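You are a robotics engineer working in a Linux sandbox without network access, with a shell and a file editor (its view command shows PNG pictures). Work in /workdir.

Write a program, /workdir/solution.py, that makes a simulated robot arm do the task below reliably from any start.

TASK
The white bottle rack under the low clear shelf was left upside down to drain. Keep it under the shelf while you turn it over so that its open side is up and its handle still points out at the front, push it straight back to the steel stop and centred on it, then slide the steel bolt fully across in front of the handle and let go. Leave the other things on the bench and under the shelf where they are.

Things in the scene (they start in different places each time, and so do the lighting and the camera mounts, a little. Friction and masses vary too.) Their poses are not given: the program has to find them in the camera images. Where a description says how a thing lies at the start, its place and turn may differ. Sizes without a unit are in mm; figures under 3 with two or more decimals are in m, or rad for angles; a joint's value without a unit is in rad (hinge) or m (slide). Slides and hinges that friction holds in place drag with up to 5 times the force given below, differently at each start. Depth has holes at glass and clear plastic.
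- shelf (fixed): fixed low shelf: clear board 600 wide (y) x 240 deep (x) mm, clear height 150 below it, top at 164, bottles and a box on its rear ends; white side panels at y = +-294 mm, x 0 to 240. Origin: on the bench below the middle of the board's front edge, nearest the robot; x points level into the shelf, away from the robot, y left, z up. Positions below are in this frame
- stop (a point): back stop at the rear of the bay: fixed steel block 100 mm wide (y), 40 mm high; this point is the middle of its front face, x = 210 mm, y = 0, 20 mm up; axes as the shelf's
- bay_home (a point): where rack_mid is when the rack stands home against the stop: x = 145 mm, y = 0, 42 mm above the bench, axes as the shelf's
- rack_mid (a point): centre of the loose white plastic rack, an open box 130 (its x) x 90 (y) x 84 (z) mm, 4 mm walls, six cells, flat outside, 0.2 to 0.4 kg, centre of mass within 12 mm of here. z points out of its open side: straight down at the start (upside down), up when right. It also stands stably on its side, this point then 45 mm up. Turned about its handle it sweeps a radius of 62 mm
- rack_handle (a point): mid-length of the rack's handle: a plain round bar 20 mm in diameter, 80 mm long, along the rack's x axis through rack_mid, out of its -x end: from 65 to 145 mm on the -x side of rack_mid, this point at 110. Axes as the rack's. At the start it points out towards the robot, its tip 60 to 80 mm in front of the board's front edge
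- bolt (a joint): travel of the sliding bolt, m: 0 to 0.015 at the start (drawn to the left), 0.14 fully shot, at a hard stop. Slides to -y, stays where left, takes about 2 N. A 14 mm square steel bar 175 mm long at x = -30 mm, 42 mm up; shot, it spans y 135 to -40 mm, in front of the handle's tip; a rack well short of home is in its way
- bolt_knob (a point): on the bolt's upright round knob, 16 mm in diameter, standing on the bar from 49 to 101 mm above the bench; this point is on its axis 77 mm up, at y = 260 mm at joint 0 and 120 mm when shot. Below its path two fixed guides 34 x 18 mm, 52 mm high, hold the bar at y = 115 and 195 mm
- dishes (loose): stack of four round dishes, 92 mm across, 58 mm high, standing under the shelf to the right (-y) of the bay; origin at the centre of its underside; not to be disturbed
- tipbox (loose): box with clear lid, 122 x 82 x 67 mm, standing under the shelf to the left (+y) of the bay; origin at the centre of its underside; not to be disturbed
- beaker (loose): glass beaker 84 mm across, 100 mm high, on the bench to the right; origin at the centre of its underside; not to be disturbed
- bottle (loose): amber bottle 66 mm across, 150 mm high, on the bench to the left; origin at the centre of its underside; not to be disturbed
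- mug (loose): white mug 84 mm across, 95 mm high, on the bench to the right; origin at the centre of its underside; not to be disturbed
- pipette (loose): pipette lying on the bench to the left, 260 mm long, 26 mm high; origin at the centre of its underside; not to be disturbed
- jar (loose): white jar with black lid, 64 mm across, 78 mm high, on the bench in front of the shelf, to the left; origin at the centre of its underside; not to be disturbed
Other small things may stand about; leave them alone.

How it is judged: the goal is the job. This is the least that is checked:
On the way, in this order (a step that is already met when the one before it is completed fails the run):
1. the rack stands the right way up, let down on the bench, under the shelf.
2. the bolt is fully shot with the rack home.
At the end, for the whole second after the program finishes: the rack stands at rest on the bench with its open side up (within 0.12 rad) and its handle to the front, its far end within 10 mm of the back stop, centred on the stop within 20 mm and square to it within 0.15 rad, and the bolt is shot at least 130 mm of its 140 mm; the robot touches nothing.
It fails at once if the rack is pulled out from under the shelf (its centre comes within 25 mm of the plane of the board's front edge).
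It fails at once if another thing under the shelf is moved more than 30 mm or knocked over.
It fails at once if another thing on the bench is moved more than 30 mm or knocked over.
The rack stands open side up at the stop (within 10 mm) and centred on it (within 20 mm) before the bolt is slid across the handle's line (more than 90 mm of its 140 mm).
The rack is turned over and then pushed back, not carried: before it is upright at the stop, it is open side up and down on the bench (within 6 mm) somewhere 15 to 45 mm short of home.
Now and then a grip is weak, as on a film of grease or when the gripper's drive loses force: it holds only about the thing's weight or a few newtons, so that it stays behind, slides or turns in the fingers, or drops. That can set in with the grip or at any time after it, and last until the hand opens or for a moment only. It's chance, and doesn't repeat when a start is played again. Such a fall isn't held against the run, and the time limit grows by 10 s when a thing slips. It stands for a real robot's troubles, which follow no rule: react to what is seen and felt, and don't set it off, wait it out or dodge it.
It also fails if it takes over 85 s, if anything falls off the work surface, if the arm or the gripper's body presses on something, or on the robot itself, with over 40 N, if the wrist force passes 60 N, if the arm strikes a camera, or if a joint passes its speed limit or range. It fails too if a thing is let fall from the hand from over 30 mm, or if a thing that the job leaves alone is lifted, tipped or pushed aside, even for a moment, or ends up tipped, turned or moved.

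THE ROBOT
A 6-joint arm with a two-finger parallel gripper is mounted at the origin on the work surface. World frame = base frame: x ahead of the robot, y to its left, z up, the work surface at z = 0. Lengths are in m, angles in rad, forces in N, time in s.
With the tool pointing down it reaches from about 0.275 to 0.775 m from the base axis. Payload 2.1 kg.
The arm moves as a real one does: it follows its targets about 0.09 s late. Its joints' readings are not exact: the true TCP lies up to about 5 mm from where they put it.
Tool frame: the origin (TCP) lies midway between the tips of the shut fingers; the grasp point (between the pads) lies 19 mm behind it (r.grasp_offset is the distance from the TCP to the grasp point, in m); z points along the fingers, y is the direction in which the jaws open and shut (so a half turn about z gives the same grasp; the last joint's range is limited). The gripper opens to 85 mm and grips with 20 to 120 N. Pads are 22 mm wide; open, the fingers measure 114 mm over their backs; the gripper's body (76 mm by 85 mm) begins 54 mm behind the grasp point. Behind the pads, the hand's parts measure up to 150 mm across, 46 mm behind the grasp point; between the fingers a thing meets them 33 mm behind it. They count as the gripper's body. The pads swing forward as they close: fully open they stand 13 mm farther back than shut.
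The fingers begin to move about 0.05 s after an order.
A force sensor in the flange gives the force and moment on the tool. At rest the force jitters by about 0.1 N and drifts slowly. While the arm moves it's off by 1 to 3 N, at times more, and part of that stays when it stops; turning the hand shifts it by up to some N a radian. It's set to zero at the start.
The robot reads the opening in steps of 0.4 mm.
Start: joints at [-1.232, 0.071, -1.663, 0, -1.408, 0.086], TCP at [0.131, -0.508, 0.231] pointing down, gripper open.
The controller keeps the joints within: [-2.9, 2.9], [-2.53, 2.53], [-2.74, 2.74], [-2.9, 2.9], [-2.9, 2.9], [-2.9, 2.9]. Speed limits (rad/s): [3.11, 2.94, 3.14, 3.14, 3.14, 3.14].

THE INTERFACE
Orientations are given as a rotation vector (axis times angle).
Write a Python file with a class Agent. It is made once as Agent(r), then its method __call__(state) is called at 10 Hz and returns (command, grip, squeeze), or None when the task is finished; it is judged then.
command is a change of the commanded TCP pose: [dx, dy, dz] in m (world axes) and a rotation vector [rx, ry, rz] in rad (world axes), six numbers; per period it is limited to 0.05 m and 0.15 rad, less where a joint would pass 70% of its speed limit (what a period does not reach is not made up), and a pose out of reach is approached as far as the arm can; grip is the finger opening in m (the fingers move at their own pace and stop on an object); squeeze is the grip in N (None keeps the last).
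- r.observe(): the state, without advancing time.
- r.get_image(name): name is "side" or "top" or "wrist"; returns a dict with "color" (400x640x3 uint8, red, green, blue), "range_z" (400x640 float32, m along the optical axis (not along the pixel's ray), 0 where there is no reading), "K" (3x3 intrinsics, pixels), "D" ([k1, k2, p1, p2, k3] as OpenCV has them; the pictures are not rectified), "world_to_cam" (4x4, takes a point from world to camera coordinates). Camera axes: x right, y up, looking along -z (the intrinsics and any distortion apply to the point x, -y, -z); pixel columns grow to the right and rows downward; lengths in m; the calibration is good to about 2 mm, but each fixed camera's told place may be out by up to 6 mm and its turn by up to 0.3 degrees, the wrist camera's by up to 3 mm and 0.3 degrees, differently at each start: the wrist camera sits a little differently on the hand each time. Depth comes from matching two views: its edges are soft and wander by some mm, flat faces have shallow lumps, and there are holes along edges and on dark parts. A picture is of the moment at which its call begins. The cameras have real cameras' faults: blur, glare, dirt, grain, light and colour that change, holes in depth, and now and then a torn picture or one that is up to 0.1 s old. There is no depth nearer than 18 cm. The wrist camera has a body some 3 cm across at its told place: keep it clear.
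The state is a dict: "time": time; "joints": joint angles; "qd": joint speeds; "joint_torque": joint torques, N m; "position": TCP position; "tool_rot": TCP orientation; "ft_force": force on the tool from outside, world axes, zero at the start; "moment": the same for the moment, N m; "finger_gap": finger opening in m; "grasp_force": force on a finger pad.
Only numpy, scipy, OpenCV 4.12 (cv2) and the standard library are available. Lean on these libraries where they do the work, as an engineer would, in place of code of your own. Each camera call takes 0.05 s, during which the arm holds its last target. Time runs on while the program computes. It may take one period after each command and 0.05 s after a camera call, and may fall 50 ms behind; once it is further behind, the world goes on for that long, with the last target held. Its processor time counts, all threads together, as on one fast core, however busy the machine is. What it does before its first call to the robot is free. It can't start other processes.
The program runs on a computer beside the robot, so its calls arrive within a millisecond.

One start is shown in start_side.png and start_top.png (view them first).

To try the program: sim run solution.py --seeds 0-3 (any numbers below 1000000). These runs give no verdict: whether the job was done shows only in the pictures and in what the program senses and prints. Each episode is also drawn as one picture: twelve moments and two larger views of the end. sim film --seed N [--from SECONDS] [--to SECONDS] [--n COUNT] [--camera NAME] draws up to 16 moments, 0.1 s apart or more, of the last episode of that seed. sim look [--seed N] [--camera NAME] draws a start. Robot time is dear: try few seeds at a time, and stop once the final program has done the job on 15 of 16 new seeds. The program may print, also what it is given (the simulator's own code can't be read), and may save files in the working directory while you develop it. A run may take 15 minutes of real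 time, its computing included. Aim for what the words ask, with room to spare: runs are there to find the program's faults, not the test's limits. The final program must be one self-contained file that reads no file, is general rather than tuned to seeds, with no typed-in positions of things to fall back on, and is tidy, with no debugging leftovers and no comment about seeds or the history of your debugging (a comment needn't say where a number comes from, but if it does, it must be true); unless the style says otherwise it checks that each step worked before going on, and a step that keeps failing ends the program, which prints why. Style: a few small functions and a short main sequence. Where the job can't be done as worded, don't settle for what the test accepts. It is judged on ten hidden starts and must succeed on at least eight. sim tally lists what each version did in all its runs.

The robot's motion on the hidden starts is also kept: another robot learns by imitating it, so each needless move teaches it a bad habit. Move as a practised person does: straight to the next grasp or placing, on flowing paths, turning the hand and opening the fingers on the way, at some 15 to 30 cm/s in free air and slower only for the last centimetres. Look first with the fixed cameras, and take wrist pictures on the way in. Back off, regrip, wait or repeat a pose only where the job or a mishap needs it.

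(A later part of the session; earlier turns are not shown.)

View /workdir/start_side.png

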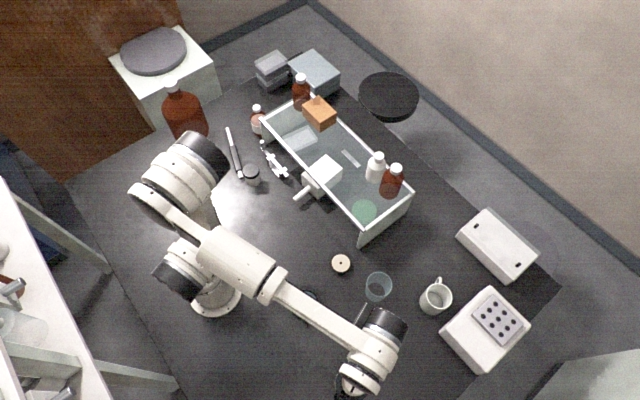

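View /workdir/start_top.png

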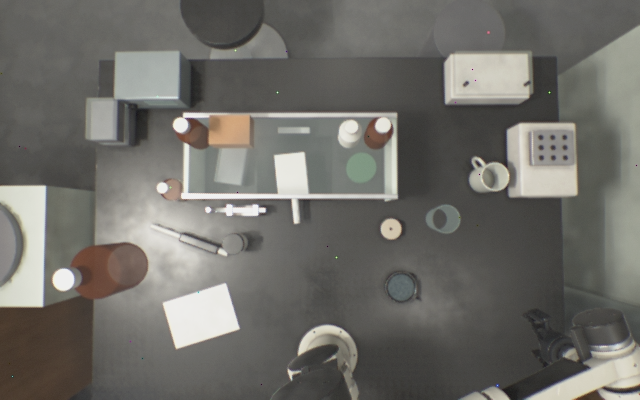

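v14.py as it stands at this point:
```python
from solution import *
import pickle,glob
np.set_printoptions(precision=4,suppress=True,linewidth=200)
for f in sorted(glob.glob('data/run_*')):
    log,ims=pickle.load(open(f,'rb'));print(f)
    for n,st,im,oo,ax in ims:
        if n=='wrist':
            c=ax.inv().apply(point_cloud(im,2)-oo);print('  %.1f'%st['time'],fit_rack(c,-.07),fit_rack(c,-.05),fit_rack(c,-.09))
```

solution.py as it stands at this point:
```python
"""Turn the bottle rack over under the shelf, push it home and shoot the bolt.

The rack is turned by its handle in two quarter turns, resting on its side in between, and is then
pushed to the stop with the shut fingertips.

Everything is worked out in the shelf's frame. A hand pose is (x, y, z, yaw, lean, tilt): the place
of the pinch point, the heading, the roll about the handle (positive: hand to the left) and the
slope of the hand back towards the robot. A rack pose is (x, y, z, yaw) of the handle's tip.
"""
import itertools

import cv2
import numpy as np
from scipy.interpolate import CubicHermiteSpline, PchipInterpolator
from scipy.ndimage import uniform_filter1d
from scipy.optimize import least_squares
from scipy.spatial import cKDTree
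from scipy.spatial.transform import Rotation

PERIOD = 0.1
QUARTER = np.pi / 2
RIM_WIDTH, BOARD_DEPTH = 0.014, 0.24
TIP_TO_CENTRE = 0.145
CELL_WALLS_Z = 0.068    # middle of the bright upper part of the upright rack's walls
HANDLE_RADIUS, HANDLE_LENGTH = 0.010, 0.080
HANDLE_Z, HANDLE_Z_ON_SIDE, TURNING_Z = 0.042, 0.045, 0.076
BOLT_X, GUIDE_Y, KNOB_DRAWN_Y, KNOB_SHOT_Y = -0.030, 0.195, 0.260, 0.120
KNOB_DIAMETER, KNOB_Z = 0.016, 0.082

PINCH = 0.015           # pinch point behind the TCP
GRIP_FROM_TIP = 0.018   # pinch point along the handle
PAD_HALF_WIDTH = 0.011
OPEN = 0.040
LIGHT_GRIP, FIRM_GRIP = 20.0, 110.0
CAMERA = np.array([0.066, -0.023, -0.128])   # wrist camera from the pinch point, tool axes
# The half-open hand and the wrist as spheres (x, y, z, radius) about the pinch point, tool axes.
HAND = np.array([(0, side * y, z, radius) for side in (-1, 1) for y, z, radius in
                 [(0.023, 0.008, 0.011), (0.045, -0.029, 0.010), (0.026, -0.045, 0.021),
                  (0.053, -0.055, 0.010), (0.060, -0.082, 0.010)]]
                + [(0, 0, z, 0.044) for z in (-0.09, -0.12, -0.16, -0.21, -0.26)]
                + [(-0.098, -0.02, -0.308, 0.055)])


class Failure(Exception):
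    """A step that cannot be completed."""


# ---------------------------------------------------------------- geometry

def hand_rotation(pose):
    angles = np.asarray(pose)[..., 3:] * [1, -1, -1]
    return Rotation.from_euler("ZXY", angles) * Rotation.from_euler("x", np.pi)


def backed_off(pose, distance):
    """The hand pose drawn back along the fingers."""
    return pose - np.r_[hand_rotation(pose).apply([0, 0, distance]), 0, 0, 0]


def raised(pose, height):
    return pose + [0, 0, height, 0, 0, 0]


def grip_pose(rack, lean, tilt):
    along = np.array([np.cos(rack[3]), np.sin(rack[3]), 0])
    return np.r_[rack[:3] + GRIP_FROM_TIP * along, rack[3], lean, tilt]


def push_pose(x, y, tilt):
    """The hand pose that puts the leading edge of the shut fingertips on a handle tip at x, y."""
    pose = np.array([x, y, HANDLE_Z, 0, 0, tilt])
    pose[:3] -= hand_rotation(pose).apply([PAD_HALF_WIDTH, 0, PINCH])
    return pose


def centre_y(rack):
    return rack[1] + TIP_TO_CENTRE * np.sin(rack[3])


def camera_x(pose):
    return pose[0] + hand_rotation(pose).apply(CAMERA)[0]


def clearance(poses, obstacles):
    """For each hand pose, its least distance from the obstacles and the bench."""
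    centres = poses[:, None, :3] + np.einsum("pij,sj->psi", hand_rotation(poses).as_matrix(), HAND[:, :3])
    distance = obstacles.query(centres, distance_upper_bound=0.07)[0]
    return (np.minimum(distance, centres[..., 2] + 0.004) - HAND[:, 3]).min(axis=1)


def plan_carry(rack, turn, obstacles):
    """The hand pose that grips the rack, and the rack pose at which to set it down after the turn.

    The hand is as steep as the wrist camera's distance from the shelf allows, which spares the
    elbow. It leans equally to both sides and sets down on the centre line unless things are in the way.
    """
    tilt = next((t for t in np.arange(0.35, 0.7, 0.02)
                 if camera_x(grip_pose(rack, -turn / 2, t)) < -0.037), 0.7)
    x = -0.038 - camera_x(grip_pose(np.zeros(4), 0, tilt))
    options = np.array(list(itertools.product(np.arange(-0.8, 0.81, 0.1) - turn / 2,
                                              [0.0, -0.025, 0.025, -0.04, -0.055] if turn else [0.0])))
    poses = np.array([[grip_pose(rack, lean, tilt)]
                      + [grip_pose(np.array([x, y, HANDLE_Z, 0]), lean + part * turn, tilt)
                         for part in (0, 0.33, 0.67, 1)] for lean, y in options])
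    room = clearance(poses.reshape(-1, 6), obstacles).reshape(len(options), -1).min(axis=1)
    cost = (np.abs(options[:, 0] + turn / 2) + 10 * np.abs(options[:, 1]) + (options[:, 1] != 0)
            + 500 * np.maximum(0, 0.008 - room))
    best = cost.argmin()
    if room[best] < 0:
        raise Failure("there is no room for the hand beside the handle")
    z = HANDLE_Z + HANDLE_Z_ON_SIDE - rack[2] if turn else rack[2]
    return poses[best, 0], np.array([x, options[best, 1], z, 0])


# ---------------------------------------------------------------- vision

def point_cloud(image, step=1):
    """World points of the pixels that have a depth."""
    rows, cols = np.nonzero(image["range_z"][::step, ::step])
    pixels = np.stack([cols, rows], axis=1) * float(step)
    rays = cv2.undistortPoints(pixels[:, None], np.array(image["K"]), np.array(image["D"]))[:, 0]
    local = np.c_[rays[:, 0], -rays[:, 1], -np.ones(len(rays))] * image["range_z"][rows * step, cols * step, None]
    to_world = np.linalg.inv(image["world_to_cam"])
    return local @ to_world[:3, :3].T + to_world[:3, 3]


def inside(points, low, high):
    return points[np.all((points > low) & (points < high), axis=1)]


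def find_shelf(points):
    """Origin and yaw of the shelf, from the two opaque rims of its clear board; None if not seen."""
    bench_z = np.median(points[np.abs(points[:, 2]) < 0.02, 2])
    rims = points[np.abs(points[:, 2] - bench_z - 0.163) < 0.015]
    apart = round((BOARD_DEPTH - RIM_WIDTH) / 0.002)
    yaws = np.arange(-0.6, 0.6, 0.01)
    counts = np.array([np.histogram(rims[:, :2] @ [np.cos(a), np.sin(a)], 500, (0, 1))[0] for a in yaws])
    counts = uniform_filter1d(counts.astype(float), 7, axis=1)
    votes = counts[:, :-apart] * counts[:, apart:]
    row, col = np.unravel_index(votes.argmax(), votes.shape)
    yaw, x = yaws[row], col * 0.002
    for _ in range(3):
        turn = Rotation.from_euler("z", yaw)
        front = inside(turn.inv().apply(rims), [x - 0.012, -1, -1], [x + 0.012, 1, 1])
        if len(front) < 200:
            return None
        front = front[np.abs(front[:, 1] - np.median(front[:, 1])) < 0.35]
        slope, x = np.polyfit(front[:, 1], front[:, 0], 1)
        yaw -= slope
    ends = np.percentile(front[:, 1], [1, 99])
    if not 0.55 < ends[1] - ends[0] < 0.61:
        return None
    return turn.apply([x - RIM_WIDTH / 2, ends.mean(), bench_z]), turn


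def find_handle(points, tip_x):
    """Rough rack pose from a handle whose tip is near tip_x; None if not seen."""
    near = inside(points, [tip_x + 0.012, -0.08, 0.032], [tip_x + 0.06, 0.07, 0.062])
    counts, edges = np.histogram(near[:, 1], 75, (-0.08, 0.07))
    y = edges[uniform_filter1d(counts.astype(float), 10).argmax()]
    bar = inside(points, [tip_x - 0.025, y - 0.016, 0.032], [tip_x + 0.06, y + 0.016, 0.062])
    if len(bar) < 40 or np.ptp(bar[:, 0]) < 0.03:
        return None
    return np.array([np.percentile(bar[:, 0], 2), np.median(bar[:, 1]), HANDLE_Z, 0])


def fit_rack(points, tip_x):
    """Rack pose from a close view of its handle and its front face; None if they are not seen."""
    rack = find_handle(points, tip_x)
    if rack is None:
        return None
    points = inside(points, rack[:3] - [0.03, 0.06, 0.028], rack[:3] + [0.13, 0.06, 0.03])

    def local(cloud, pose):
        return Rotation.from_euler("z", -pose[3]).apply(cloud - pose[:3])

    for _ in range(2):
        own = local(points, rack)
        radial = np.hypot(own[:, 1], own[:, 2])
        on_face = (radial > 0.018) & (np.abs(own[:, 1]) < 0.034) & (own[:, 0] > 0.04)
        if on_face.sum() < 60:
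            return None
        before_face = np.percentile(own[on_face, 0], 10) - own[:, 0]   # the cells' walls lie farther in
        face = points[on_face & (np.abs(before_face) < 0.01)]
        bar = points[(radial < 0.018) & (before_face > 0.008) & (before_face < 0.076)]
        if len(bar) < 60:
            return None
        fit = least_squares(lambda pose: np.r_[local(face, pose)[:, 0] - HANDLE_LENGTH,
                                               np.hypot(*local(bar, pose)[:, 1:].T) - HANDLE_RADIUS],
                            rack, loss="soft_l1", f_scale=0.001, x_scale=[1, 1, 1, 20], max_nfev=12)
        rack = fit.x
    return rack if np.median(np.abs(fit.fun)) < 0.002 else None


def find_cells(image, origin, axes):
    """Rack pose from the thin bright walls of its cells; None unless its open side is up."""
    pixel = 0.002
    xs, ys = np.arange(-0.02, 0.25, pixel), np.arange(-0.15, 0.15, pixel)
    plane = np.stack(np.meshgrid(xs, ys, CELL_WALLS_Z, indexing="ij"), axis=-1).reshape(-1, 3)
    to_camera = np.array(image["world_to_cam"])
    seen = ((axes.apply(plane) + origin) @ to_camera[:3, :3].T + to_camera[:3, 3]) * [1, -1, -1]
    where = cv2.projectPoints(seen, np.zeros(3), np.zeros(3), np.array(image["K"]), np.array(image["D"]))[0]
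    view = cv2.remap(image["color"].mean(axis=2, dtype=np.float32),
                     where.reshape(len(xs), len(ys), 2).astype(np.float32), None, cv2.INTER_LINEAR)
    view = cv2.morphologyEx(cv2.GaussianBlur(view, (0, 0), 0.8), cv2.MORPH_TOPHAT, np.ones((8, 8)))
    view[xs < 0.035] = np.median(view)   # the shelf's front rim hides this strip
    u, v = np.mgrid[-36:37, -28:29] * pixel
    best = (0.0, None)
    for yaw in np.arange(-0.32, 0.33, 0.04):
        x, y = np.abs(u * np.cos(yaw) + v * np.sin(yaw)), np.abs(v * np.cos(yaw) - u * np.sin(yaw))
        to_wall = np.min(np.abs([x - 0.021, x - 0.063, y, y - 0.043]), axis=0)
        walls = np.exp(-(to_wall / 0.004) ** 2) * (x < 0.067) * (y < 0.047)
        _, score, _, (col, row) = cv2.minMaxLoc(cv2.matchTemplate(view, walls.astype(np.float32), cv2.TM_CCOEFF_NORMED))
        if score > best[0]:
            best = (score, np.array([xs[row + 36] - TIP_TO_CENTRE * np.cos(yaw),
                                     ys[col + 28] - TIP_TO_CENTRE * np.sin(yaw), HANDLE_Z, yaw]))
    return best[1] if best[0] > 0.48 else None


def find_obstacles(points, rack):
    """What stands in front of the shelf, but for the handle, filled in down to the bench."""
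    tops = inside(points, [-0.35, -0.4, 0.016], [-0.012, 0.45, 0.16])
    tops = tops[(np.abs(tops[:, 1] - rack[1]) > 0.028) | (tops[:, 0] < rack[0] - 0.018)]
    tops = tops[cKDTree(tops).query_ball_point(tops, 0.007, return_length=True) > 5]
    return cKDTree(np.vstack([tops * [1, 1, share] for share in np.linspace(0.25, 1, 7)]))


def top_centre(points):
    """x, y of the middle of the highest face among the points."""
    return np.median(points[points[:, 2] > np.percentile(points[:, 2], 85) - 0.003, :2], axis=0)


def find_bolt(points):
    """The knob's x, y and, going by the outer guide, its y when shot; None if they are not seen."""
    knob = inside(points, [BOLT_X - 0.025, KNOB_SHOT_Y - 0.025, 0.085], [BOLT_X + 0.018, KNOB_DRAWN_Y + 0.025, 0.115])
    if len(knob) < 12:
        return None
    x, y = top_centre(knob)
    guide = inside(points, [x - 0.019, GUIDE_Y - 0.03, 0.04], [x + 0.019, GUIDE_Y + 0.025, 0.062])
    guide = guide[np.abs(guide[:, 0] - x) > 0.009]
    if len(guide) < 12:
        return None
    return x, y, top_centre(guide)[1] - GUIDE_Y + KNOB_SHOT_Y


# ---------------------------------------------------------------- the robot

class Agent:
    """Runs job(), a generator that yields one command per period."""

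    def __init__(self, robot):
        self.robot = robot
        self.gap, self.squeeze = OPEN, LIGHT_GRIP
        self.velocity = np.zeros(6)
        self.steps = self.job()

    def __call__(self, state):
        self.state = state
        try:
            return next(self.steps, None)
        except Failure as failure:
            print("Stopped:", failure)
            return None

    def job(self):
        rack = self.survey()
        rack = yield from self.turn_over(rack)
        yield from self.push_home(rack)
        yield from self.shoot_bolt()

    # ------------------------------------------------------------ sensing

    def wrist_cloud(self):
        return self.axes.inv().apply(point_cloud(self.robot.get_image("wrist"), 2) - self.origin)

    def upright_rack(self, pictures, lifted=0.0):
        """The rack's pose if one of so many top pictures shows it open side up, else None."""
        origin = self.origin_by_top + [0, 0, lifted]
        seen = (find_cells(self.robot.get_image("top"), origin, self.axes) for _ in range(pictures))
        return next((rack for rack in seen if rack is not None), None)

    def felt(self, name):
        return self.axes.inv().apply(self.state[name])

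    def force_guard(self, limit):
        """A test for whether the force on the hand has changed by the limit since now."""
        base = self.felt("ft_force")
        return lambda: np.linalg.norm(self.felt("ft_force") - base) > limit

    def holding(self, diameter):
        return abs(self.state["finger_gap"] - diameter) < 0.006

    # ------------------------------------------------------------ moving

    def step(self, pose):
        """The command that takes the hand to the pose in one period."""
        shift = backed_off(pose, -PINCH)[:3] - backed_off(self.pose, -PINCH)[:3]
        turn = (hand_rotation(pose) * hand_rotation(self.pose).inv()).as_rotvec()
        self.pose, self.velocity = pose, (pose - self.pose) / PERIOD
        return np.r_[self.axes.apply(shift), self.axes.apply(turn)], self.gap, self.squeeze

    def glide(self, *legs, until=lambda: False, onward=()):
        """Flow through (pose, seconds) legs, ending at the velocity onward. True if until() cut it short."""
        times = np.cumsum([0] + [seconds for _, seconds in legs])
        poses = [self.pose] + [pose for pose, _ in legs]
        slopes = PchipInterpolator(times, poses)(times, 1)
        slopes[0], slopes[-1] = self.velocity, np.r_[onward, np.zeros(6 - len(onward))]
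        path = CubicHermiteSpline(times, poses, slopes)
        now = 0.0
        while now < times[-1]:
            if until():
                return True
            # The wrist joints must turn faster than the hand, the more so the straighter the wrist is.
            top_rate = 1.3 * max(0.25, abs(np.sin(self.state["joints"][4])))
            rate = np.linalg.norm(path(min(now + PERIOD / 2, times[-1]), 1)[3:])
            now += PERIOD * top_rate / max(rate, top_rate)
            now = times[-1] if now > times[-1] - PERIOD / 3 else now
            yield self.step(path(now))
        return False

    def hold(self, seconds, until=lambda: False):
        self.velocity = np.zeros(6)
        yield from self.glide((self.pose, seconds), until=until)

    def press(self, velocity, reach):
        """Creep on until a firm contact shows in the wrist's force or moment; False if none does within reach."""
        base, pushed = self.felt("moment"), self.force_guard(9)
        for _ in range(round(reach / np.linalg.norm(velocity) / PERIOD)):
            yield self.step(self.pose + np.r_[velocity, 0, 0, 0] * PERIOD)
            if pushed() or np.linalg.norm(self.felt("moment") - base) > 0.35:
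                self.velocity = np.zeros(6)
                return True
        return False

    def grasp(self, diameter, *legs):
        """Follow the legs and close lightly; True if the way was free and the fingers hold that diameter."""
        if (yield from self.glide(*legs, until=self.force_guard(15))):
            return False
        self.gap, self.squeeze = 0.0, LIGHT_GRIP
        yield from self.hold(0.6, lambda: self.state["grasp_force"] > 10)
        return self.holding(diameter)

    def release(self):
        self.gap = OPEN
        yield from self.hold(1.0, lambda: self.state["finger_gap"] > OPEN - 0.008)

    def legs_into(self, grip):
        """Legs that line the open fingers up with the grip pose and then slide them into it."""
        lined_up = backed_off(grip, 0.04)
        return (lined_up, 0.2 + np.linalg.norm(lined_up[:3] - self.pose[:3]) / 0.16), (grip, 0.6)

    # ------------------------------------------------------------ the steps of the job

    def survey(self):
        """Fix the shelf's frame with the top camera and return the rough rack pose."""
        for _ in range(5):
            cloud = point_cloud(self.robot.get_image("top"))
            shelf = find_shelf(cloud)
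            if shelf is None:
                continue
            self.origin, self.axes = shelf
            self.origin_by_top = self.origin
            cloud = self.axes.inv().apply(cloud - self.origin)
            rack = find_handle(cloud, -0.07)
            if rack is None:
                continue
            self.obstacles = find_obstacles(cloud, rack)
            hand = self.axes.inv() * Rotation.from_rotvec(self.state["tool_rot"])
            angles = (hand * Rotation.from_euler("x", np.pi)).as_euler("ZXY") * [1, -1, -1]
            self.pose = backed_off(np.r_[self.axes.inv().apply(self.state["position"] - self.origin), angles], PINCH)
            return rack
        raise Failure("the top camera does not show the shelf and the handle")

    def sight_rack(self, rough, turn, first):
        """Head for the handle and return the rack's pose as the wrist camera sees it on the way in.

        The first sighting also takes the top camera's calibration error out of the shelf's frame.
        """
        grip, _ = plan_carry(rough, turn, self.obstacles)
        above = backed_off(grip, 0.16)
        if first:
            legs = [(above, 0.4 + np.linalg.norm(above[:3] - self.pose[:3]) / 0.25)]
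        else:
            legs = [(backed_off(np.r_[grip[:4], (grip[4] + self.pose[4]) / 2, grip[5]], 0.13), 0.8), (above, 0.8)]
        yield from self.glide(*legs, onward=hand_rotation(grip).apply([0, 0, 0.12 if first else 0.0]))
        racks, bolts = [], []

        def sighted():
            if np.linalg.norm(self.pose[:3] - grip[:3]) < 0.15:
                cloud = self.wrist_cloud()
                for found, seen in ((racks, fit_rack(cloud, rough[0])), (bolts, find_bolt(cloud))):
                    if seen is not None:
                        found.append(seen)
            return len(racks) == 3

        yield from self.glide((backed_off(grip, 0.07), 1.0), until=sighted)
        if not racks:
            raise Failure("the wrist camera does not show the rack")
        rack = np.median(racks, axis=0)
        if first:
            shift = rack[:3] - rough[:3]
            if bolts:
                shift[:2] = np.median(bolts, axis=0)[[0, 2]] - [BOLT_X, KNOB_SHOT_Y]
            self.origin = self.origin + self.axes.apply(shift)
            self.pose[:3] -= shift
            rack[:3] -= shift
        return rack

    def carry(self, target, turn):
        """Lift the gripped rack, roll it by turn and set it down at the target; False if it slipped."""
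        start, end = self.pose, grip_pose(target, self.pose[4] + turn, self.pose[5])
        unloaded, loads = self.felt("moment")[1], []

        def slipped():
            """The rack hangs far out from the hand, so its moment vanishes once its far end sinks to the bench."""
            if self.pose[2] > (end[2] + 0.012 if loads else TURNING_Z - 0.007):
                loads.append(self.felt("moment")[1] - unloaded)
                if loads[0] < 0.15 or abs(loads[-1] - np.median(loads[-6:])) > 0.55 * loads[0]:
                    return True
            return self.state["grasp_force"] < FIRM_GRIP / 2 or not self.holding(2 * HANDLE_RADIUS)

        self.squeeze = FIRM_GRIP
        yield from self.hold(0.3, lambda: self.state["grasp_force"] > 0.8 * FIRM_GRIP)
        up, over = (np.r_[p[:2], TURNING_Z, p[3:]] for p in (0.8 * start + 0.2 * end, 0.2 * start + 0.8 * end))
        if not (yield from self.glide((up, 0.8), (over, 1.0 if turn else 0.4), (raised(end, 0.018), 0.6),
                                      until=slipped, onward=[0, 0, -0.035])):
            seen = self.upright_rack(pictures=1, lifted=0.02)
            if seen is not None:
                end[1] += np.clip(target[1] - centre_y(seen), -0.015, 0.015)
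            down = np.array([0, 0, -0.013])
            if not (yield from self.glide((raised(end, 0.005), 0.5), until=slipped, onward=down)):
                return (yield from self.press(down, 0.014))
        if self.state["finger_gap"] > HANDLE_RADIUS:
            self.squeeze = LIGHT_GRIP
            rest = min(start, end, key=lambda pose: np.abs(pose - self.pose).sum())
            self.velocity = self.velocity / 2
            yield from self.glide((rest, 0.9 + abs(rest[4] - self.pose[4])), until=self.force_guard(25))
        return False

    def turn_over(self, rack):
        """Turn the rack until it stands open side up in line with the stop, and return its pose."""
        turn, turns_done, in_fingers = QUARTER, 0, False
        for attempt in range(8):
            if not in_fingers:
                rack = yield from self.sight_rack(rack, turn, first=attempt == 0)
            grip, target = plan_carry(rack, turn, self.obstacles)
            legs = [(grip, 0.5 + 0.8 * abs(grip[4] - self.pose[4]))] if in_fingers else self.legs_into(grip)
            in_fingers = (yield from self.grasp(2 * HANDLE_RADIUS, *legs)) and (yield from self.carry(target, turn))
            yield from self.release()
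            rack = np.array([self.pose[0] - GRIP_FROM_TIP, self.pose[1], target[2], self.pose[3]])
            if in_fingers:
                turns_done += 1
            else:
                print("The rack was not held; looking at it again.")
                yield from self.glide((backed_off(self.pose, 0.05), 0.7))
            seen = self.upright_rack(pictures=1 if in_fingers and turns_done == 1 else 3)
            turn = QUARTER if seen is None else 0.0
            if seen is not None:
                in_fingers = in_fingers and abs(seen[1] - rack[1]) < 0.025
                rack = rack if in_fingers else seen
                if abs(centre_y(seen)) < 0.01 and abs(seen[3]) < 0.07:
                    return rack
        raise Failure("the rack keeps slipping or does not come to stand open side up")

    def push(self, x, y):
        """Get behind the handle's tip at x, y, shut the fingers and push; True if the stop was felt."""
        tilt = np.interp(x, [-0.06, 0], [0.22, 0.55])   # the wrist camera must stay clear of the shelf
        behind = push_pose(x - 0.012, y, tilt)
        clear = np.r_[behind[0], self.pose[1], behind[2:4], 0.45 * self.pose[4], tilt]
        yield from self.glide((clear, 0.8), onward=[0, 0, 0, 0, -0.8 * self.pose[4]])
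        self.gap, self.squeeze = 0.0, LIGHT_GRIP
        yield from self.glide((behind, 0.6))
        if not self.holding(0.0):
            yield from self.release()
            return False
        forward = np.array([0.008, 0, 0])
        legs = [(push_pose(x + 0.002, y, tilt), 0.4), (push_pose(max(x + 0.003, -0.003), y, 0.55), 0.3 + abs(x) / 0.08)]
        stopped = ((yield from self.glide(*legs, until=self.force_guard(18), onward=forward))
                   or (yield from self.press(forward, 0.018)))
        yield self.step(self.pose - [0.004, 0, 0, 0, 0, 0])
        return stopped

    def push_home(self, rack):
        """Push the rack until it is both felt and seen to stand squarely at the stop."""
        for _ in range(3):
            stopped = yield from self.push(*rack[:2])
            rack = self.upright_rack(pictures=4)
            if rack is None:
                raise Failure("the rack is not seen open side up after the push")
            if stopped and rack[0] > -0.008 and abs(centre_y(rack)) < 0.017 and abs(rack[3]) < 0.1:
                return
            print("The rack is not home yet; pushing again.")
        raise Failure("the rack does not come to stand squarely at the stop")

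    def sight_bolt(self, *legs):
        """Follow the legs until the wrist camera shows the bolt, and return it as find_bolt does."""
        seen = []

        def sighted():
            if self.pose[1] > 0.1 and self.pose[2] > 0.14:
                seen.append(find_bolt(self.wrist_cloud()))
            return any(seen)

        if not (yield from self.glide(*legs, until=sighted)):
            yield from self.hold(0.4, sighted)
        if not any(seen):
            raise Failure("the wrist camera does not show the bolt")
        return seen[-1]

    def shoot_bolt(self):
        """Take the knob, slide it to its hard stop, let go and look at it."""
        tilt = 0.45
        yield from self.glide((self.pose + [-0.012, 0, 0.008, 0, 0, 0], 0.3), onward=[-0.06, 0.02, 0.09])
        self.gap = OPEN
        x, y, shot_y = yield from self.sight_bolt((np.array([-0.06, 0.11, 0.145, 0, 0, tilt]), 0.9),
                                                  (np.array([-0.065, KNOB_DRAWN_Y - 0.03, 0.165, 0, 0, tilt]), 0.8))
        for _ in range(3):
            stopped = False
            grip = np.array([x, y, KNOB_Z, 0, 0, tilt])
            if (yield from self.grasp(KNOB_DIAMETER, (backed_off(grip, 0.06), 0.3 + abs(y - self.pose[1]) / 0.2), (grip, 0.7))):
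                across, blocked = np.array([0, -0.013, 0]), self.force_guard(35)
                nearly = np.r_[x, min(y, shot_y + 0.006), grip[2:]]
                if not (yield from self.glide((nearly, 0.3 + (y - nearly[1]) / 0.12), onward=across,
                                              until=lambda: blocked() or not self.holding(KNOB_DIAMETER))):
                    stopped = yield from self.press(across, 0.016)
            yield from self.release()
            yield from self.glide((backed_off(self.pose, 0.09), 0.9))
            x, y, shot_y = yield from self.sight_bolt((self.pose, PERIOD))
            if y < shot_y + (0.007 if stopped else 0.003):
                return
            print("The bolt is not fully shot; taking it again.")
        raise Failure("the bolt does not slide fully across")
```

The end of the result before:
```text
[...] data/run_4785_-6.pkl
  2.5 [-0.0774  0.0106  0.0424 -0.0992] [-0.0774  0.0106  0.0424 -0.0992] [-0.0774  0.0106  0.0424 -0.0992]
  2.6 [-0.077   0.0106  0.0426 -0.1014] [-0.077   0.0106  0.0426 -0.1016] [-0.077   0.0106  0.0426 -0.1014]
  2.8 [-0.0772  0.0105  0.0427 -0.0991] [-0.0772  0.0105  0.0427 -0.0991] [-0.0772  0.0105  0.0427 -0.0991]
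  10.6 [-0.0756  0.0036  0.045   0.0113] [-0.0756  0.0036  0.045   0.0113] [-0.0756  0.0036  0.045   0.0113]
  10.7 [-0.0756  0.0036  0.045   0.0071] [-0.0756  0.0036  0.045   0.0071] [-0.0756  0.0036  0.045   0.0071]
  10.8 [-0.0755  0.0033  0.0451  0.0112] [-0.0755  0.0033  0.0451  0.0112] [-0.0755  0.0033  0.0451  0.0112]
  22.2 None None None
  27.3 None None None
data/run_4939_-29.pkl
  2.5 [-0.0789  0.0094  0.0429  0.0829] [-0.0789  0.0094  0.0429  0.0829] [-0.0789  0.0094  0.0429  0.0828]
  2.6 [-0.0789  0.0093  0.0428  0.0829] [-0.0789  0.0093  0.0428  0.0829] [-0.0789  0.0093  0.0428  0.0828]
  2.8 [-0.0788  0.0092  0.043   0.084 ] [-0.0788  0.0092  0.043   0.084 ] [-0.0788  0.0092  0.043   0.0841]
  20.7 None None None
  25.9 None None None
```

```bash
cd /workdir; python3 - <<'E'
s=open('solution.py').read()
def rep(a,b):
    global s
    assert s.count(a)==1,a
    s=s.replace(a,b)
rep('''        if on_face.sum() < 60:
            return None
        before_face = np.percentile(own[on_face, 0], 10) - own[:, 0]   # the cells' walls lie farther in
''','''        upper = own[on_face & (own[:, 2] > -0.005), 0]
        if len(upper) < 30:
            return None
        before_face = np.percentile(upper, 10) - own[:, 0]   # the cells' walls lie farther in
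''')
rep('''    points = inside(points, rack[:3] - [0.03''','''    nearest = rack[0]
    points = inside(points, rack[:3] - [0.03''')
rep("return rack if np.median(np.abs(fit.fun)) < 0.002 else None","return rack if np.median(np.abs(fit.fun)) < 0.002 and rack[0] < nearest + 0.008 else None")
rep('''        self.gap, self.squeeze = 0.0, LIGHT_GRIP
        yield from self.hold(0.6''','''        self.unloaded = self.felt("moment")[1]
        self.gap, self.squeeze = 0.0, LIGHT_GRIP
        yield from self.hold(0.6''')
rep('''unloaded, loads = self.felt("moment")[1], []''','''loads = []''')
rep('''[1] - unloaded)''','''[1] - self.unloaded)''')
rep('''            legs = [(backed_off(np.r_[grip[:4], (grip[4] + self.pose[4]) / 2, grip[5]], 0.13), 0.8), (above, 0.8)]
''','''            halfway = backed_off(np.r_[grip[:4], (grip[4] + self.pose[4]) / 2, grip[5]], 0.13)
            seconds = 0.6 + 0.4 * abs(grip[4] - self.pose[4])
            legs = [(halfway, seconds), (above, seconds)]
''')
a=s.index('    def sight_bolt');b=s.index('    def shoot_bolt')
s=s[:a]+'''    def sight_bolt(self, *legs):
        """Follow the legs until two wrist pictures agree on the bolt, and return it as find_bolt does."""
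        bolts = []

        def sighted():
            seen = find_bolt(self.wrist_cloud()) if self.pose[1] > 0.09 and self.pose[2] > 0.14 else None
            if seen is not None:
                bolts.append(seen)
            return len(bolts) > 1 and np.allclose(bolts[-1], bolts[-2], atol=0.004)

        if not (yield from self.glide(*legs, (legs[-1][0], 0.8), until=sighted)):
            raise Failure("the wrist camera does not show the bolt")
        return np.mean(bolts[-2:], axis=0)

'''+s[b:]
open('solution.py','w').write(s)
E
python3 v14.py | head -20; cat solution.py
```

```text
data/run_4710_46.pkl
  2.6 [-0.0659  0.0122  0.0355 -0.0403] [-0.0659  0.0122  0.0355 -0.0403] [-0.0659  0.0122  0.0355 -0.0403]
  2.8 [-0.0657  0.0119  0.0356 -0.0385] [-0.0657  0.0119  0.0356 -0.0385] [-0.0657  0.0119  0.0356 -0.0385]
  3.0 [-0.0655  0.0116  0.0356 -0.033 ] [-0.0655  0.0116  0.0356 -0.033 ] [-0.0655  0.0116  0.0356 -0.033 ]
  15.3 [-0.0726  0.0245  0.0422  0.1702] [-0.0726  0.0245  0.0422  0.1703] [-0.0726  0.0245  0.0422  0.1702]
  15.5 [-0.0726  0.0244  0.0424  0.1722] [-0.0726  0.0244  0.0424  0.1722] [-0.0726  0.0244  0.0424  0.1722]
  15.7 [-0.0725  0.0246  0.0424  0.1722] [-0.0725  0.0246  0.0424  0.1722] [-0.0725  0.0246  0.0424  0.1724]
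  21.2 [-0.0784  0.0209  0.0423  0.1628] [-0.0784  0.0209  0.0423  0.1628] [-0.0784  0.0209  0.0423  0.1629]
  21.4 [-0.0784  0.0209  0.0424  0.1647] [-0.0784  0.0209  0.0424  0.1647] [-0.0784  0.0209  0.0424  0.1648]
  21.6 [-0.0784  0.0208  0.0424  0.1661] [-0.0784  0.0208  0.0424  0.1661] [-0.0784  0.0208  0.0424  0.1661]
data/run_4785_-6.pkl
  2.5 [-0.0774  0.0106  0.0424 -0.0992] [-0.0774  0.0106  0.0424 -0.0992] [-0.0774  0.0106  0.0424 -0.0992]
  2.6 [-0.077   0.0106  0.0426 -0.1014] [-0.077   0.0106  0.0426 -0.1014] [-0.077   0.0106  0.0426 -0.1014]
  2.8 [-0.0772  0.0105  0.0427 -0.099 ] [-0.0772  0.0105  0.0427 -0.0991] [-0.0772  0.0105  0.0427 -0.099 ]
  10.6 [-0.0756  0.0036  0.045   0.0113] [-0.0756  0.0036  0.045   0.0113] [-0.0756  0.0036  0.045   0.0113]
  10.7 [-0.0756  0.0036  0.045   0.0071] [-0.0756  0.0036  0.045   0.0071] [-0.0756  0.0036  0.045   0.0071]
  10.8 [-0.0755  0.0033  0.0451  0.0112] [-0.0755  0.0033  0.0451  0.0112] [-0.0755  0.0033  0.0451  0.0112]
  22.2 None None None
  27.3 None None None
data/run_4939_-29.pkl
"""Turn the bottle rack over under the shelf, push it home and shoot the bolt.

The rack is turned by its handle in two quarter turns, resting on its side in between, and is then
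pushed to the stop with the shut fingertips.

Everything is worked out in the shelf's frame. A hand pose is (x, y, z, yaw, lean, tilt): the place
of the pinch point, the heading, the roll about the handle (positive: hand to the left) and the
slope of the hand back towards the robot. A rack pose is (x, y, z, yaw) of the handle's tip.
"""
import itertools

import cv2
import numpy as np
from scipy.interpolate import CubicHermiteSpline, PchipInterpolator
from scipy.ndimage import uniform_filter1d
from scipy.optimize import least_squares
from scipy.spatial import cKDTree
from scipy.spatial.transform import Rotation

PERIOD = 0.1
QUARTER = np.pi / 2
RIM_WIDTH, BOARD_DEPTH = 0.014, 0.24
TIP_TO_CENTRE = 0.145
CELL_WALLS_Z = 0.068    # middle of the bright upper part of the upright rack's walls
HANDLE_RADIUS, HANDLE_LENGTH = 0.010, 0.080
HANDLE_Z, HANDLE_Z_ON_SIDE, TURNING_Z = 0.042, 0.045, 0.076
BOLT_X, GUIDE_Y, KNOB_DRAWN_Y, KNOB_SHOT_Y = -0.030, 0.195, 0.260, 0.120
KNOB_DIAMETER, KNOB_Z = 0.016, 0.082

PINCH = 0.015           # pinch point behind the TCP
GRIP_FROM_TIP = 0.018   # pinch point along the handle
PAD_HALF_WIDTH = 0.011
OPEN = 0.040
LIGHT_GRIP, FIRM_GRIP = 20.0, 110.0
CAMERA = np.array([0.066, -0.023, -0.128])   # wrist camera from the pinch point, tool axes
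# The half-open hand and the wrist as spheres (x, y, z, radius) about the pinch point, tool axes.
HAND = np.array([(0, side * y, z, radius) for side in (-1, 1) for y, z, radius in
                 [(0.023, 0.008, 0.011), (0.045, -0.029, 0.010), (0.026, -0.045, 0.021),
                  (0.053, -0.055, 0.010), (0.060, -0.082, 0.010)]]
                + [(0, 0, z, 0.044) for z in (-0.09, -0.12, -0.16, -0.21, -0.26)]
                + [(-0.098, -0.02, -0.308, 0.055)])


class Failure(Exception):
    """A step that cannot be completed."""


# ---------------------------------------------------------------- geometry

def hand_rotation(pose):
    angles = np.asarray(pose)[..., 3:] * [1, -1, -1]
    return Rotation.from_euler("ZXY", angles) * Rotation.from_euler("x", np.pi)


def backed_off(pose, distance):
    """The hand pose drawn back along the fingers."""
    return pose - np.r_[hand_rotation(pose).apply([0, 0, distance]), 0, 0, 0]


def raised(pose, height):
    return pose + [0, 0, height, 0, 0, 0]


def grip_pose(rack, lean, tilt):
    along = np.array([np.cos(rack[3]), np.sin(rack[3]), 0])
    return np.r_[rack[:3] + GRIP_FROM_TIP * along, rack[3], lean, tilt]


def push_pose(x, y, tilt):
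    """The hand pose that puts the leading edge of the shut fingertips on a handle tip at x, y."""
    pose = np.array([x, y, HANDLE_Z, 0, 0, tilt])
    pose[:3] -= hand_rotation(pose).apply([PAD_HALF_WIDTH, 0, PINCH])
    return pose


def centre_y(rack):
    return rack[1] + TIP_TO_CENTRE * np.sin(rack[3])


def camera_x(pose):
    return pose[0] + hand_rotation(pose).apply(CAMERA)[0]


def clearance(poses, obstacles):
    """For each hand pose, its least distance from the obstacles and the bench."""
    centres = poses[:, None, :3] + np.einsum("pij,sj->psi", hand_rotation(poses).as_matrix(), HAND[:, :3])
    distance = obstacles.query(centres, distance_upper_bound=0.07)[0]
    return (np.minimum(distance, centres[..., 2] + 0.004) - HAND[:, 3]).min(axis=1)


def plan_carry(rack, turn, obstacles):
    """The hand pose that grips the rack, and the rack pose at which to set it down after the turn.

    The hand is as steep as the wrist camera's distance from the shelf allows, which spares the
    elbow. It leans equally to both sides and sets down on the centre line unless things are in the way.
    """
    tilt = next((t for t in np.arange(0.35, 0.7, 0.02)
                 if camera_x(grip_pose(rack, -turn / 2, t)) < -0.037), 0.7)
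    x = -0.038 - camera_x(grip_pose(np.zeros(4), 0, tilt))
    options = np.array(list(itertools.product(np.arange(-0.8, 0.81, 0.1) - turn / 2,
                                              [0.0, -0.025, 0.025, -0.04, -0.055] if turn else [0.0])))
    poses = np.array([[grip_pose(rack, lean, tilt)]
                      + [grip_pose(np.array([x, y, HANDLE_Z, 0]), lean + part * turn, tilt)
                         for part in (0, 0.33, 0.67, 1)] for lean, y in options])
    room = clearance(poses.reshape(-1, 6), obstacles).reshape(len(options), -1).min(axis=1)
    cost = (np.abs(options[:, 0] + turn / 2) + 10 * np.abs(options[:, 1]) + (options[:, 1] != 0)
            + 500 * np.maximum(0, 0.008 - room))
    best = cost.argmin()
    if room[best] < 0:
        raise Failure("there is no room for the hand beside the handle")
    z = HANDLE_Z + HANDLE_Z_ON_SIDE - rack[2] if turn else rack[2]
    return poses[best, 0], np.array([x, options[best, 1], z, 0])


# ---------------------------------------------------------------- vision

def point_cloud(image, step=1):
    """World points of the pixels that have a depth."""
    rows, cols = np.nonzero(image["range_z"][::step, ::step])
    pixels = np.stack([cols, rows], axis=1) * float(step)
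    rays = cv2.undistortPoints(pixels[:, None], np.array(image["K"]), np.array(image["D"]))[:, 0]
    local = np.c_[rays[:, 0], -rays[:, 1], -np.ones(len(rays))] * image["range_z"][rows * step, cols * step, None]
    to_world = np.linalg.inv(image["world_to_cam"])
    return local @ to_world[:3, :3].T + to_world[:3, 3]


def inside(points, low, high):
    return points[np.all((points > low) & (points < high), axis=1)]


def find_shelf(points):
    """Origin and yaw of the shelf, from the two opaque rims of its clear board; None if not seen."""
    bench_z = np.median(points[np.abs(points[:, 2]) < 0.02, 2])
    rims = points[np.abs(points[:, 2] - bench_z - 0.163) < 0.015]
    apart = round((BOARD_DEPTH - RIM_WIDTH) / 0.002)
    yaws = np.arange(-0.6, 0.6, 0.01)
    counts = np.array([np.histogram(rims[:, :2] @ [np.cos(a), np.sin(a)], 500, (0, 1))[0] for a in yaws])
    counts = uniform_filter1d(counts.astype(float), 7, axis=1)
    votes = counts[:, :-apart] * counts[:, apart:]
    row, col = np.unravel_index(votes.argmax(), votes.shape)
    yaw, x = yaws[row], col * 0.002
    for _ in range(3):
        turn = Rotation.from_euler("z", yaw)
        front = inside(turn.inv().apply(rims), [x - 0.012, -1, -1], [x + 0.012, 1, 1])
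        if len(front) < 200:
            return None
        front = front[np.abs(front[:, 1] - np.median(front[:, 1])) < 0.35]
        slope, x = np.polyfit(front[:, 1], front[:, 0], 1)
        yaw -= slope
    ends = np.percentile(front[:, 1], [1, 99])
    if not 0.55 < ends[1] - ends[0] < 0.61:
        return None
    return turn.apply([x - RIM_WIDTH / 2, ends.mean(), bench_z]), turn


def find_handle(points, tip_x):
    """Rough rack pose from a handle whose tip is near tip_x; None if not seen."""
    near = inside(points, [tip_x + 0.012, -0.08, 0.032], [tip_x + 0.06, 0.07, 0.062])
    counts, edges = np.histogram(near[:, 1], 75, (-0.08, 0.07))
    y = edges[uniform_filter1d(counts.astype(float), 10).argmax()]
    bar = inside(points, [tip_x - 0.025, y - 0.016, 0.032], [tip_x + 0.06, y + 0.016, 0.062])
    if len(bar) < 40 or np.ptp(bar[:, 0]) < 0.03:
        return None
    return np.array([np.percentile(bar[:, 0], 2), np.median(bar[:, 1]), HANDLE_Z, 0])


def fit_rack(points, tip_x):
    """Rack pose from a close view of its handle and its front face; None if they are not seen."""
    rack = find_handle(points, tip_x)
    if rack is None:
        return None
    nearest = rack[0]
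    points = inside(points, rack[:3] - [0.03, 0.06, 0.028], rack[:3] + [0.13, 0.06, 0.03])

    def local(cloud, pose):
        return Rotation.from_euler("z", -pose[3]).apply(cloud - pose[:3])

    for _ in range(2):
        own = local(points, rack)
        radial = np.hypot(own[:, 1], own[:, 2])
        on_face = (radial > 0.018) & (np.abs(own[:, 1]) < 0.034) & (own[:, 0] > 0.04)
        upper = own[on_face & (own[:, 2] > -0.005), 0]
        if len(upper) < 30:
            return None
        before_face = np.percentile(upper, 10) - own[:, 0]   # the cells' walls lie farther in
        face = points[on_face & (np.abs(before_face) < 0.01)]
        bar = points[(radial < 0.018) & (before_face > 0.008) & (before_face < 0.076)]
        if len(bar) < 60:
            return None
        fit = least_squares(lambda pose: np.r_[local(face, pose)[:, 0] - HANDLE_LENGTH,
                                               np.hypot(*local(bar, pose)[:, 1:].T) - HANDLE_RADIUS],
                            rack, loss="soft_l1", f_scale=0.001, x_scale=[1, 1, 1, 20], max_nfev=12)
        rack = fit.x
    return rack if np.median(np.abs(fit.fun)) < 0.002 and rack[0] < nearest + 0.008 else None


def find_cells(image, origin, axes):
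    """Rack pose from the thin bright walls of its cells; None unless its open side is up."""
    pixel = 0.002
    xs, ys = np.arange(-0.02, 0.25, pixel), np.arange(-0.15, 0.15, pixel)
    plane = np.stack(np.meshgrid(xs, ys, CELL_WALLS_Z, indexing="ij"), axis=-1).reshape(-1, 3)
    to_camera = np.array(image["world_to_cam"])
    seen = ((axes.apply(plane) + origin) @ to_camera[:3, :3].T + to_camera[:3, 3]) * [1, -1, -1]
    where = cv2.projectPoints(seen, np.zeros(3), np.zeros(3), np.array(image["K"]), np.array(image["D"]))[0]
    view = cv2.remap(image["color"].mean(axis=2, dtype=np.float32),
                     where.reshape(len(xs), len(ys), 2).astype(np.float32), None, cv2.INTER_LINEAR)
    view = cv2.morphologyEx(cv2.GaussianBlur(view, (0, 0), 0.8), cv2.MORPH_TOPHAT, np.ones((8, 8)))
    view[xs < 0.035] = np.median(view)   # the shelf's front rim hides this strip
    u, v = np.mgrid[-36:37, -28:29] * pixel
    best = (0.0, None)
    for yaw in np.arange(-0.32, 0.33, 0.04):
        x, y = np.abs(u * np.cos(yaw) + v * np.sin(yaw)), np.abs(v * np.cos(yaw) - u * np.sin(yaw))
        to_wall = np.min(np.abs([x - 0.021, x - 0.063, y, y - 0.043]), axis=0)
        walls = np.exp(-(to_wall / 0.004) ** 2) * (x < 0.067) * (y < 0.047)
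        _, score, _, (col, row) = cv2.minMaxLoc(cv2.matchTemplate(view, walls.astype(np.float32), cv2.TM_CCOEFF_NORMED))
        if score > best[0]:
            best = (score, np.array([xs[row + 36] - TIP_TO_CENTRE * np.cos(yaw),
                                     ys[col + 28] - TIP_TO_CENTRE * np.sin(yaw), HANDLE_Z, yaw]))
    return best[1] if best[0] > 0.48 else None


def find_obstacles(points, rack):
    """What stands in front of the shelf, but for the handle, filled in down to the bench."""
    tops = inside(points, [-0.35, -0.4, 0.016], [-0.012, 0.45, 0.16])
    tops = tops[(np.abs(tops[:, 1] - rack[1]) > 0.028) | (tops[:, 0] < rack[0] - 0.018)]
    tops = tops[cKDTree(tops).query_ball_point(tops, 0.007, return_length=True) > 5]
    return cKDTree(np.vstack([tops * [1, 1, share] for share in np.linspace(0.25, 1, 7)]))


def top_centre(points):
    """x, y of the middle of the highest face among the points."""
    return np.median(points[points[:, 2] > np.percentile(points[:, 2], 85) - 0.003, :2], axis=0)


def find_bolt(points):
    """The knob's x, y and, going by the outer guide, its y when shot; None if they are not seen."""
    knob = inside(points, [BOLT_X - 0.025, KNOB_SHOT_Y - 0.025, 0.085], [BOLT_X + 0.018, KNOB_DRAWN_Y + 0.025, 0.115])
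    if len(knob) < 12:
        return None
    x, y = top_centre(knob)
    guide = inside(points, [x - 0.019, GUIDE_Y - 0.03, 0.04], [x + 0.019, GUIDE_Y + 0.025, 0.062])
    guide = guide[np.abs(guide[:, 0] - x) > 0.009]
    if len(guide) < 12:
        return None
    return x, y, top_centre(guide)[1] - GUIDE_Y + KNOB_SHOT_Y


# ---------------------------------------------------------------- the robot

class Agent:
    """Runs job(), a generator that yields one command per period."""

    def __init__(self, robot):
        self.robot = robot
        self.gap, self.squeeze = OPEN, LIGHT_GRIP
        self.velocity = np.zeros(6)
        self.steps = self.job()

    def __call__(self, state):
        self.state = state
        try:
            return next(self.steps, None)
        except Failure as failure:
            print("Stopped:", failure)
            return None

    def job(self):
        rack = self.survey()
        rack = yield from self.turn_over(rack)
        yield from self.push_home(rack)
        yield from self.shoot_bolt()

    # ------------------------------------------------------------ sensing

    def wrist_cloud(self):
        return self.axes.inv().apply(point_cloud(self.robot.get_image("wrist"), 2) - self.origin)

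    def upright_rack(self, pictures, lifted=0.0):
        """The rack's pose if one of so many top pictures shows it open side up, else None."""
        origin = self.origin_by_top + [0, 0, lifted]
        seen = (find_cells(self.robot.get_image("top"), origin, self.axes) for _ in range(pictures))
        return next((rack for rack in seen if rack is not None), None)

    def felt(self, name):
        return self.axes.inv().apply(self.state[name])

    def force_guard(self, limit):
        """A test for whether the force on the hand has changed by the limit since now."""
        base = self.felt("ft_force")
        return lambda: np.linalg.norm(self.felt("ft_force") - base) > limit

    def holding(self, diameter):
        return abs(self.state["finger_gap"] - diameter) < 0.006

    # ------------------------------------------------------------ moving

    def step(self, pose):
        """The command that takes the hand to the pose in one period."""
        shift = backed_off(pose, -PINCH)[:3] - backed_off(self.pose, -PINCH)[:3]
        turn = (hand_rotation(pose) * hand_rotation(self.pose).inv()).as_rotvec()
        self.pose, self.velocity = pose, (pose - self.pose) / PERIOD
        return np.r_[self.axes.apply(shift), self.axes.apply(turn)], self.gap, self.squeeze

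    def glide(self, *legs, until=lambda: False, onward=()):
        """Flow through (pose, seconds) legs, ending at the velocity onward. True if until() cut it short."""
        times = np.cumsum([0] + [seconds for _, seconds in legs])
        poses = [self.pose] + [pose for pose, _ in legs]
        slopes = PchipInterpolator(times, poses)(times, 1)
        slopes[0], slopes[-1] = self.velocity, np.r_[onward, np.zeros(6 - len(onward))]
        path = CubicHermiteSpline(times, poses, slopes)
        now = 0.0
        while now < times[-1]:
            if until():
                return True
            # The wrist joints must turn faster than the hand, the more so the straighter the wrist is.
            top_rate = 1.3 * max(0.25, abs(np.sin(self.state["joints"][4])))
            rate = np.linalg.norm(path(min(now + PERIOD / 2, times[-1]), 1)[3:])
            now += PERIOD * top_rate / max(rate, top_rate)
            now = times[-1] if now > times[-1] - PERIOD / 3 else now
            yield self.step(path(now))
        return False

    def hold(self, seconds, until=lambda: False):
        self.velocity = np.zeros(6)
        yield from self.glide((self.pose, seconds), until=until)

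    def press(self, velocity, reach):
        """Creep on until a firm contact shows in the wrist's force or moment; False if none does within reach."""
        base, pushed = self.felt("moment"), self.force_guard(9)
        for _ in range(round(reach / np.linalg.norm(velocity) / PERIOD)):
            yield self.step(self.pose + np.r_[velocity, 0, 0, 0] * PERIOD)
            if pushed() or np.linalg.norm(self.felt("moment") - base) > 0.35:
                self.velocity = np.zeros(6)
                return True
        return False

    def grasp(self, diameter, *legs):
        """Follow the legs and close lightly; True if the way was free and the fingers hold that diameter."""
        if (yield from self.glide(*legs, until=self.force_guard(15))):
            return False
        self.unloaded = self.felt("moment")[1]
        self.gap, self.squeeze = 0.0, LIGHT_GRIP
        yield from self.hold(0.6, lambda: self.state["grasp_force"] > 10)
        return self.holding(diameter)

    def release(self):
        self.gap = OPEN
        yield from self.hold(1.0, lambda: self.state["finger_gap"] > OPEN - 0.008)

    def legs_into(self, grip):
        """Legs that line the open fingers up with the grip pose and then slide them into it."""
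        lined_up = backed_off(grip, 0.04)
        return (lined_up, 0.2 + np.linalg.norm(lined_up[:3] - self.pose[:3]) / 0.16), (grip, 0.6)

    # ------------------------------------------------------------ the steps of the job

    def survey(self):
        """Fix the shelf's frame with the top camera and return the rough rack pose."""
        for _ in range(5):
            cloud = point_cloud(self.robot.get_image("top"))
            shelf = find_shelf(cloud)
            if shelf is None:
                continue
            self.origin, self.axes = shelf
            self.origin_by_top = self.origin
            cloud = self.axes.inv().apply(cloud - self.origin)
            rack = find_handle(cloud, -0.07)
            if rack is None:
                continue
            self.obstacles = find_obstacles(cloud, rack)
            hand = self.axes.inv() * Rotation.from_rotvec(self.state["tool_rot"])
            angles = (hand * Rotation.from_euler("x", np.pi)).as_euler("ZXY") * [1, -1, -1]
            self.pose = backed_off(np.r_[self.axes.inv().apply(self.state["position"] - self.origin), angles], PINCH)
            return rack
        raise Failure("the top camera does not show the shelf and the handle")

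    def sight_rack(self, rough, turn, first):
        """Head for the handle and return the rack's pose as the wrist camera sees it on the way in.

        The first sighting also takes the top camera's calibration error out of the shelf's frame.
        """
        grip, _ = plan_carry(rough, turn, self.obstacles)
        above = backed_off(grip, 0.16)
        if first:
            legs = [(above, 0.4 + np.linalg.norm(above[:3] - self.pose[:3]) / 0.25)]
        else:
            halfway = backed_off(np.r_[grip[:4], (grip[4] + self.pose[4]) / 2, grip[5]], 0.13)
            seconds = 0.6 + 0.4 * abs(grip[4] - self.pose[4])
            legs = [(halfway, seconds), (above, seconds)]
        yield from self.glide(*legs, onward=hand_rotation(grip).apply([0, 0, 0.12 if first else 0.0]))
        racks, bolts = [], []

        def sighted():
            if np.linalg.norm(self.pose[:3] - grip[:3]) < 0.15:
                cloud = self.wrist_cloud()
                for found, seen in ((racks, fit_rack(cloud, rough[0])), (bolts, find_bolt(cloud))):
                    if seen is not None:
                        found.append(seen)
            return len(racks) == 3

        yield from self.glide((backed_off(grip, 0.07), 1.0), until=sighted)
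        if not racks:
            raise Failure("the wrist camera does not show the rack")
        rack = np.median(racks, axis=0)
        if first:
            shift = rack[:3] - rough[:3]
            if bolts:
                shift[:2] = np.median(bolts, axis=0)[[0, 2]] - [BOLT_X, KNOB_SHOT_Y]
            self.origin = self.origin + self.axes.apply(shift)
            self.pose[:3] -= shift
            rack[:3] -= shift
        return rack

    def carry(self, target, turn):
        """Lift the gripped rack, roll it by turn and set it down at the target; False if it slipped."""
        start, end = self.pose, grip_pose(target, self.pose[4] + turn, self.pose[5])
        loads = []

        def slipped():
            """The rack hangs far out from the hand, so its moment vanishes once its far end sinks to the bench."""
            if self.pose[2] > (end[2] + 0.012 if loads else TURNING_Z - 0.007):
                loads.append(self.felt("moment")[1] - self.unloaded)
                if loads[0] < 0.15 or abs(loads[-1] - np.median(loads[-6:])) > 0.55 * loads[0]:
                    return True
            return self.state["grasp_force"] < FIRM_GRIP / 2 or not self.holding(2 * HANDLE_RADIUS)

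        self.squeeze = FIRM_GRIP
        yield from self.hold(0.3, lambda: self.state["grasp_force"] > 0.8 * FIRM_GRIP)
        up, over = (np.r_[p[:2], TURNING_Z, p[3:]] for p in (0.8 * start + 0.2 * end, 0.2 * start + 0.8 * end))
        if not (yield from self.glide((up, 0.8), (over, 1.0 if turn else 0.4), (raised(end, 0.018), 0.6),
                                      until=slipped, onward=[0, 0, -0.035])):
            seen = self.upright_rack(pictures=1, lifted=0.02)
            if seen is not None:
                end[1] += np.clip(target[1] - centre_y(seen), -0.015, 0.015)
            down = np.array([0, 0, -0.013])
            if not (yield from self.glide((raised(end, 0.005), 0.5), until=slipped, onward=down)):
                return (yield from self.press(down, 0.014))
        if self.state["finger_gap"] > HANDLE_RADIUS:
            self.squeeze = LIGHT_GRIP
            rest = min(start, end, key=lambda pose: np.abs(pose - self.pose).sum())
            self.velocity = self.velocity / 2
            yield from self.glide((rest, 0.9 + abs(rest[4] - self.pose[4])), until=self.force_guard(25))
        return False

    def turn_over(self, rack):
        """Turn the rack until it stands open side up in line with the stop, and return its pose."""
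        turn, turns_done, in_fingers = QUARTER, 0, False
        for attempt in range(8):
            if not in_fingers:
                rack = yield from self.sight_rack(rack, turn, first=attempt == 0)
            grip, target = plan_carry(rack, turn, self.obstacles)
            legs = [(grip, 0.5 + 0.8 * abs(grip[4] - self.pose[4]))] if in_fingers else self.legs_into(grip)
            in_fingers = (yield from self.grasp(2 * HANDLE_RADIUS, *legs)) and (yield from self.carry(target, turn))
            yield from self.release()
            rack = np.array([self.pose[0] - GRIP_FROM_TIP, self.pose[1], target[2], self.pose[3]])
            if in_fingers:
                turns_done += 1
            else:
                print("The rack was not held; looking at it again.")
                yield from self.glide((backed_off(self.pose, 0.05), 0.7))
            seen = self.upright_rack(pictures=1 if in_fingers and turns_done == 1 else 3)
            turn = QUARTER if seen is None else 0.0
            if seen is not None:
                in_fingers = in_fingers and abs(seen[1] - rack[1]) < 0.025
                rack = rack if in_fingers else seen
                if abs(centre_y(seen)) < 0.01 and abs(seen[3]) < 0.07:
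                    return rack
        raise Failure("the rack keeps slipping or does not come to stand open side up")

    def push(self, x, y):
        """Get behind the handle's tip at x, y, shut the fingers and push; True if the stop was felt."""
        tilt = np.interp(x, [-0.06, 0], [0.22, 0.55])   # the wrist camera must stay clear of the shelf
        behind = push_pose(x - 0.012, y, tilt)
        clear = np.r_[behind[0], self.pose[1], behind[2:4], 0.45 * self.pose[4], tilt]
        yield from self.glide((clear, 0.8), onward=[0, 0, 0, 0, -0.8 * self.pose[4]])
        self.gap, self.squeeze = 0.0, LIGHT_GRIP
        yield from self.glide((behind, 0.6))
        if not self.holding(0.0):
            yield from self.release()
            return False
        forward = np.array([0.008, 0, 0])
        legs = [(push_pose(x + 0.002, y, tilt), 0.4), (push_pose(max(x + 0.003, -0.003), y, 0.55), 0.3 + abs(x) / 0.08)]
        stopped = ((yield from self.glide(*legs, until=self.force_guard(18), onward=forward))
                   or (yield from self.press(forward, 0.018)))
        yield self.step(self.pose - [0.004, 0, 0, 0, 0, 0])
        return stopped

    def push_home(self, rack):
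        """Push the rack until it is both felt and seen to stand squarely at the stop."""
        for _ in range(3):
            stopped = yield from self.push(*rack[:2])
            rack = self.upright_rack(pictures=4)
            if rack is None:
                raise Failure("the rack is not seen open side up after the push")
            if stopped and rack[0] > -0.008 and abs(centre_y(rack)) < 0.017 and abs(rack[3]) < 0.1:
                return
            print("The rack is not home yet; pushing again.")
        raise Failure("the rack does not come to stand squarely at the stop")

    def sight_bolt(self, *legs):
        """Follow the legs until two wrist pictures agree on the bolt, and return it as find_bolt does."""
        bolts = []

        def sighted():
            seen = find_bolt(self.wrist_cloud()) if self.pose[1] > 0.09 and self.pose[2] > 0.14 else None
            if seen is not None:
                bolts.append(seen)
            return len(bolts) > 1 and np.allclose(bolts[-1], bolts[-2], atol=0.004)

        if not (yield from self.glide(*legs, (legs[-1][0], 0.8), until=sighted)):
            raise Failure("the wrist camera does not show the bolt")
        return np.mean(bolts[-2:], axis=0)

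    def shoot_bolt(self):
        """Take the knob, slide it to its hard stop, let go and look at it."""
        tilt = 0.45
        yield from self.glide((self.pose + [-0.012, 0, 0.008, 0, 0, 0], 0.3), onward=[-0.06, 0.02, 0.09])
        self.gap = OPEN
        x, y, shot_y = yield from self.sight_bolt((np.array([-0.06, 0.11, 0.145, 0, 0, tilt]), 0.9),
                                                  (np.array([-0.065, KNOB_DRAWN_Y - 0.03, 0.165, 0, 0, tilt]), 0.8))
        for _ in range(3):
            stopped = False
            grip = np.array([x, y, KNOB_Z, 0, 0, tilt])
            if (yield from self.grasp(KNOB_DIAMETER, (backed_off(grip, 0.06), 0.3 + abs(y - self.pose[1]) / 0.2), (grip, 0.7))):
                across, blocked = np.array([0, -0.013, 0]), self.force_guard(35)
                nearly = np.r_[x, min(y, shot_y + 0.006), grip[2:]]
                if not (yield from self.glide((nearly, 0.3 + (y - nearly[1]) / 0.12), onward=across,
                                              until=lambda: blocked() or not self.holding(KNOB_DIAMETER))):
                    stopped = yield from self.press(across, 0.016)
            yield from self.release()
            yield from self.glide((backed_off(self.pose, 0.09), 0.9))
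            x, y, shot_y = yield from self.sight_bolt((self.pose, PERIOD))
            if y < shot_y + (0.007 if stopped else 0.003):
                return
            print("The bolt is not fully shot; taking it again.")
        raise Failure("the bolt does not slide fully across")
```

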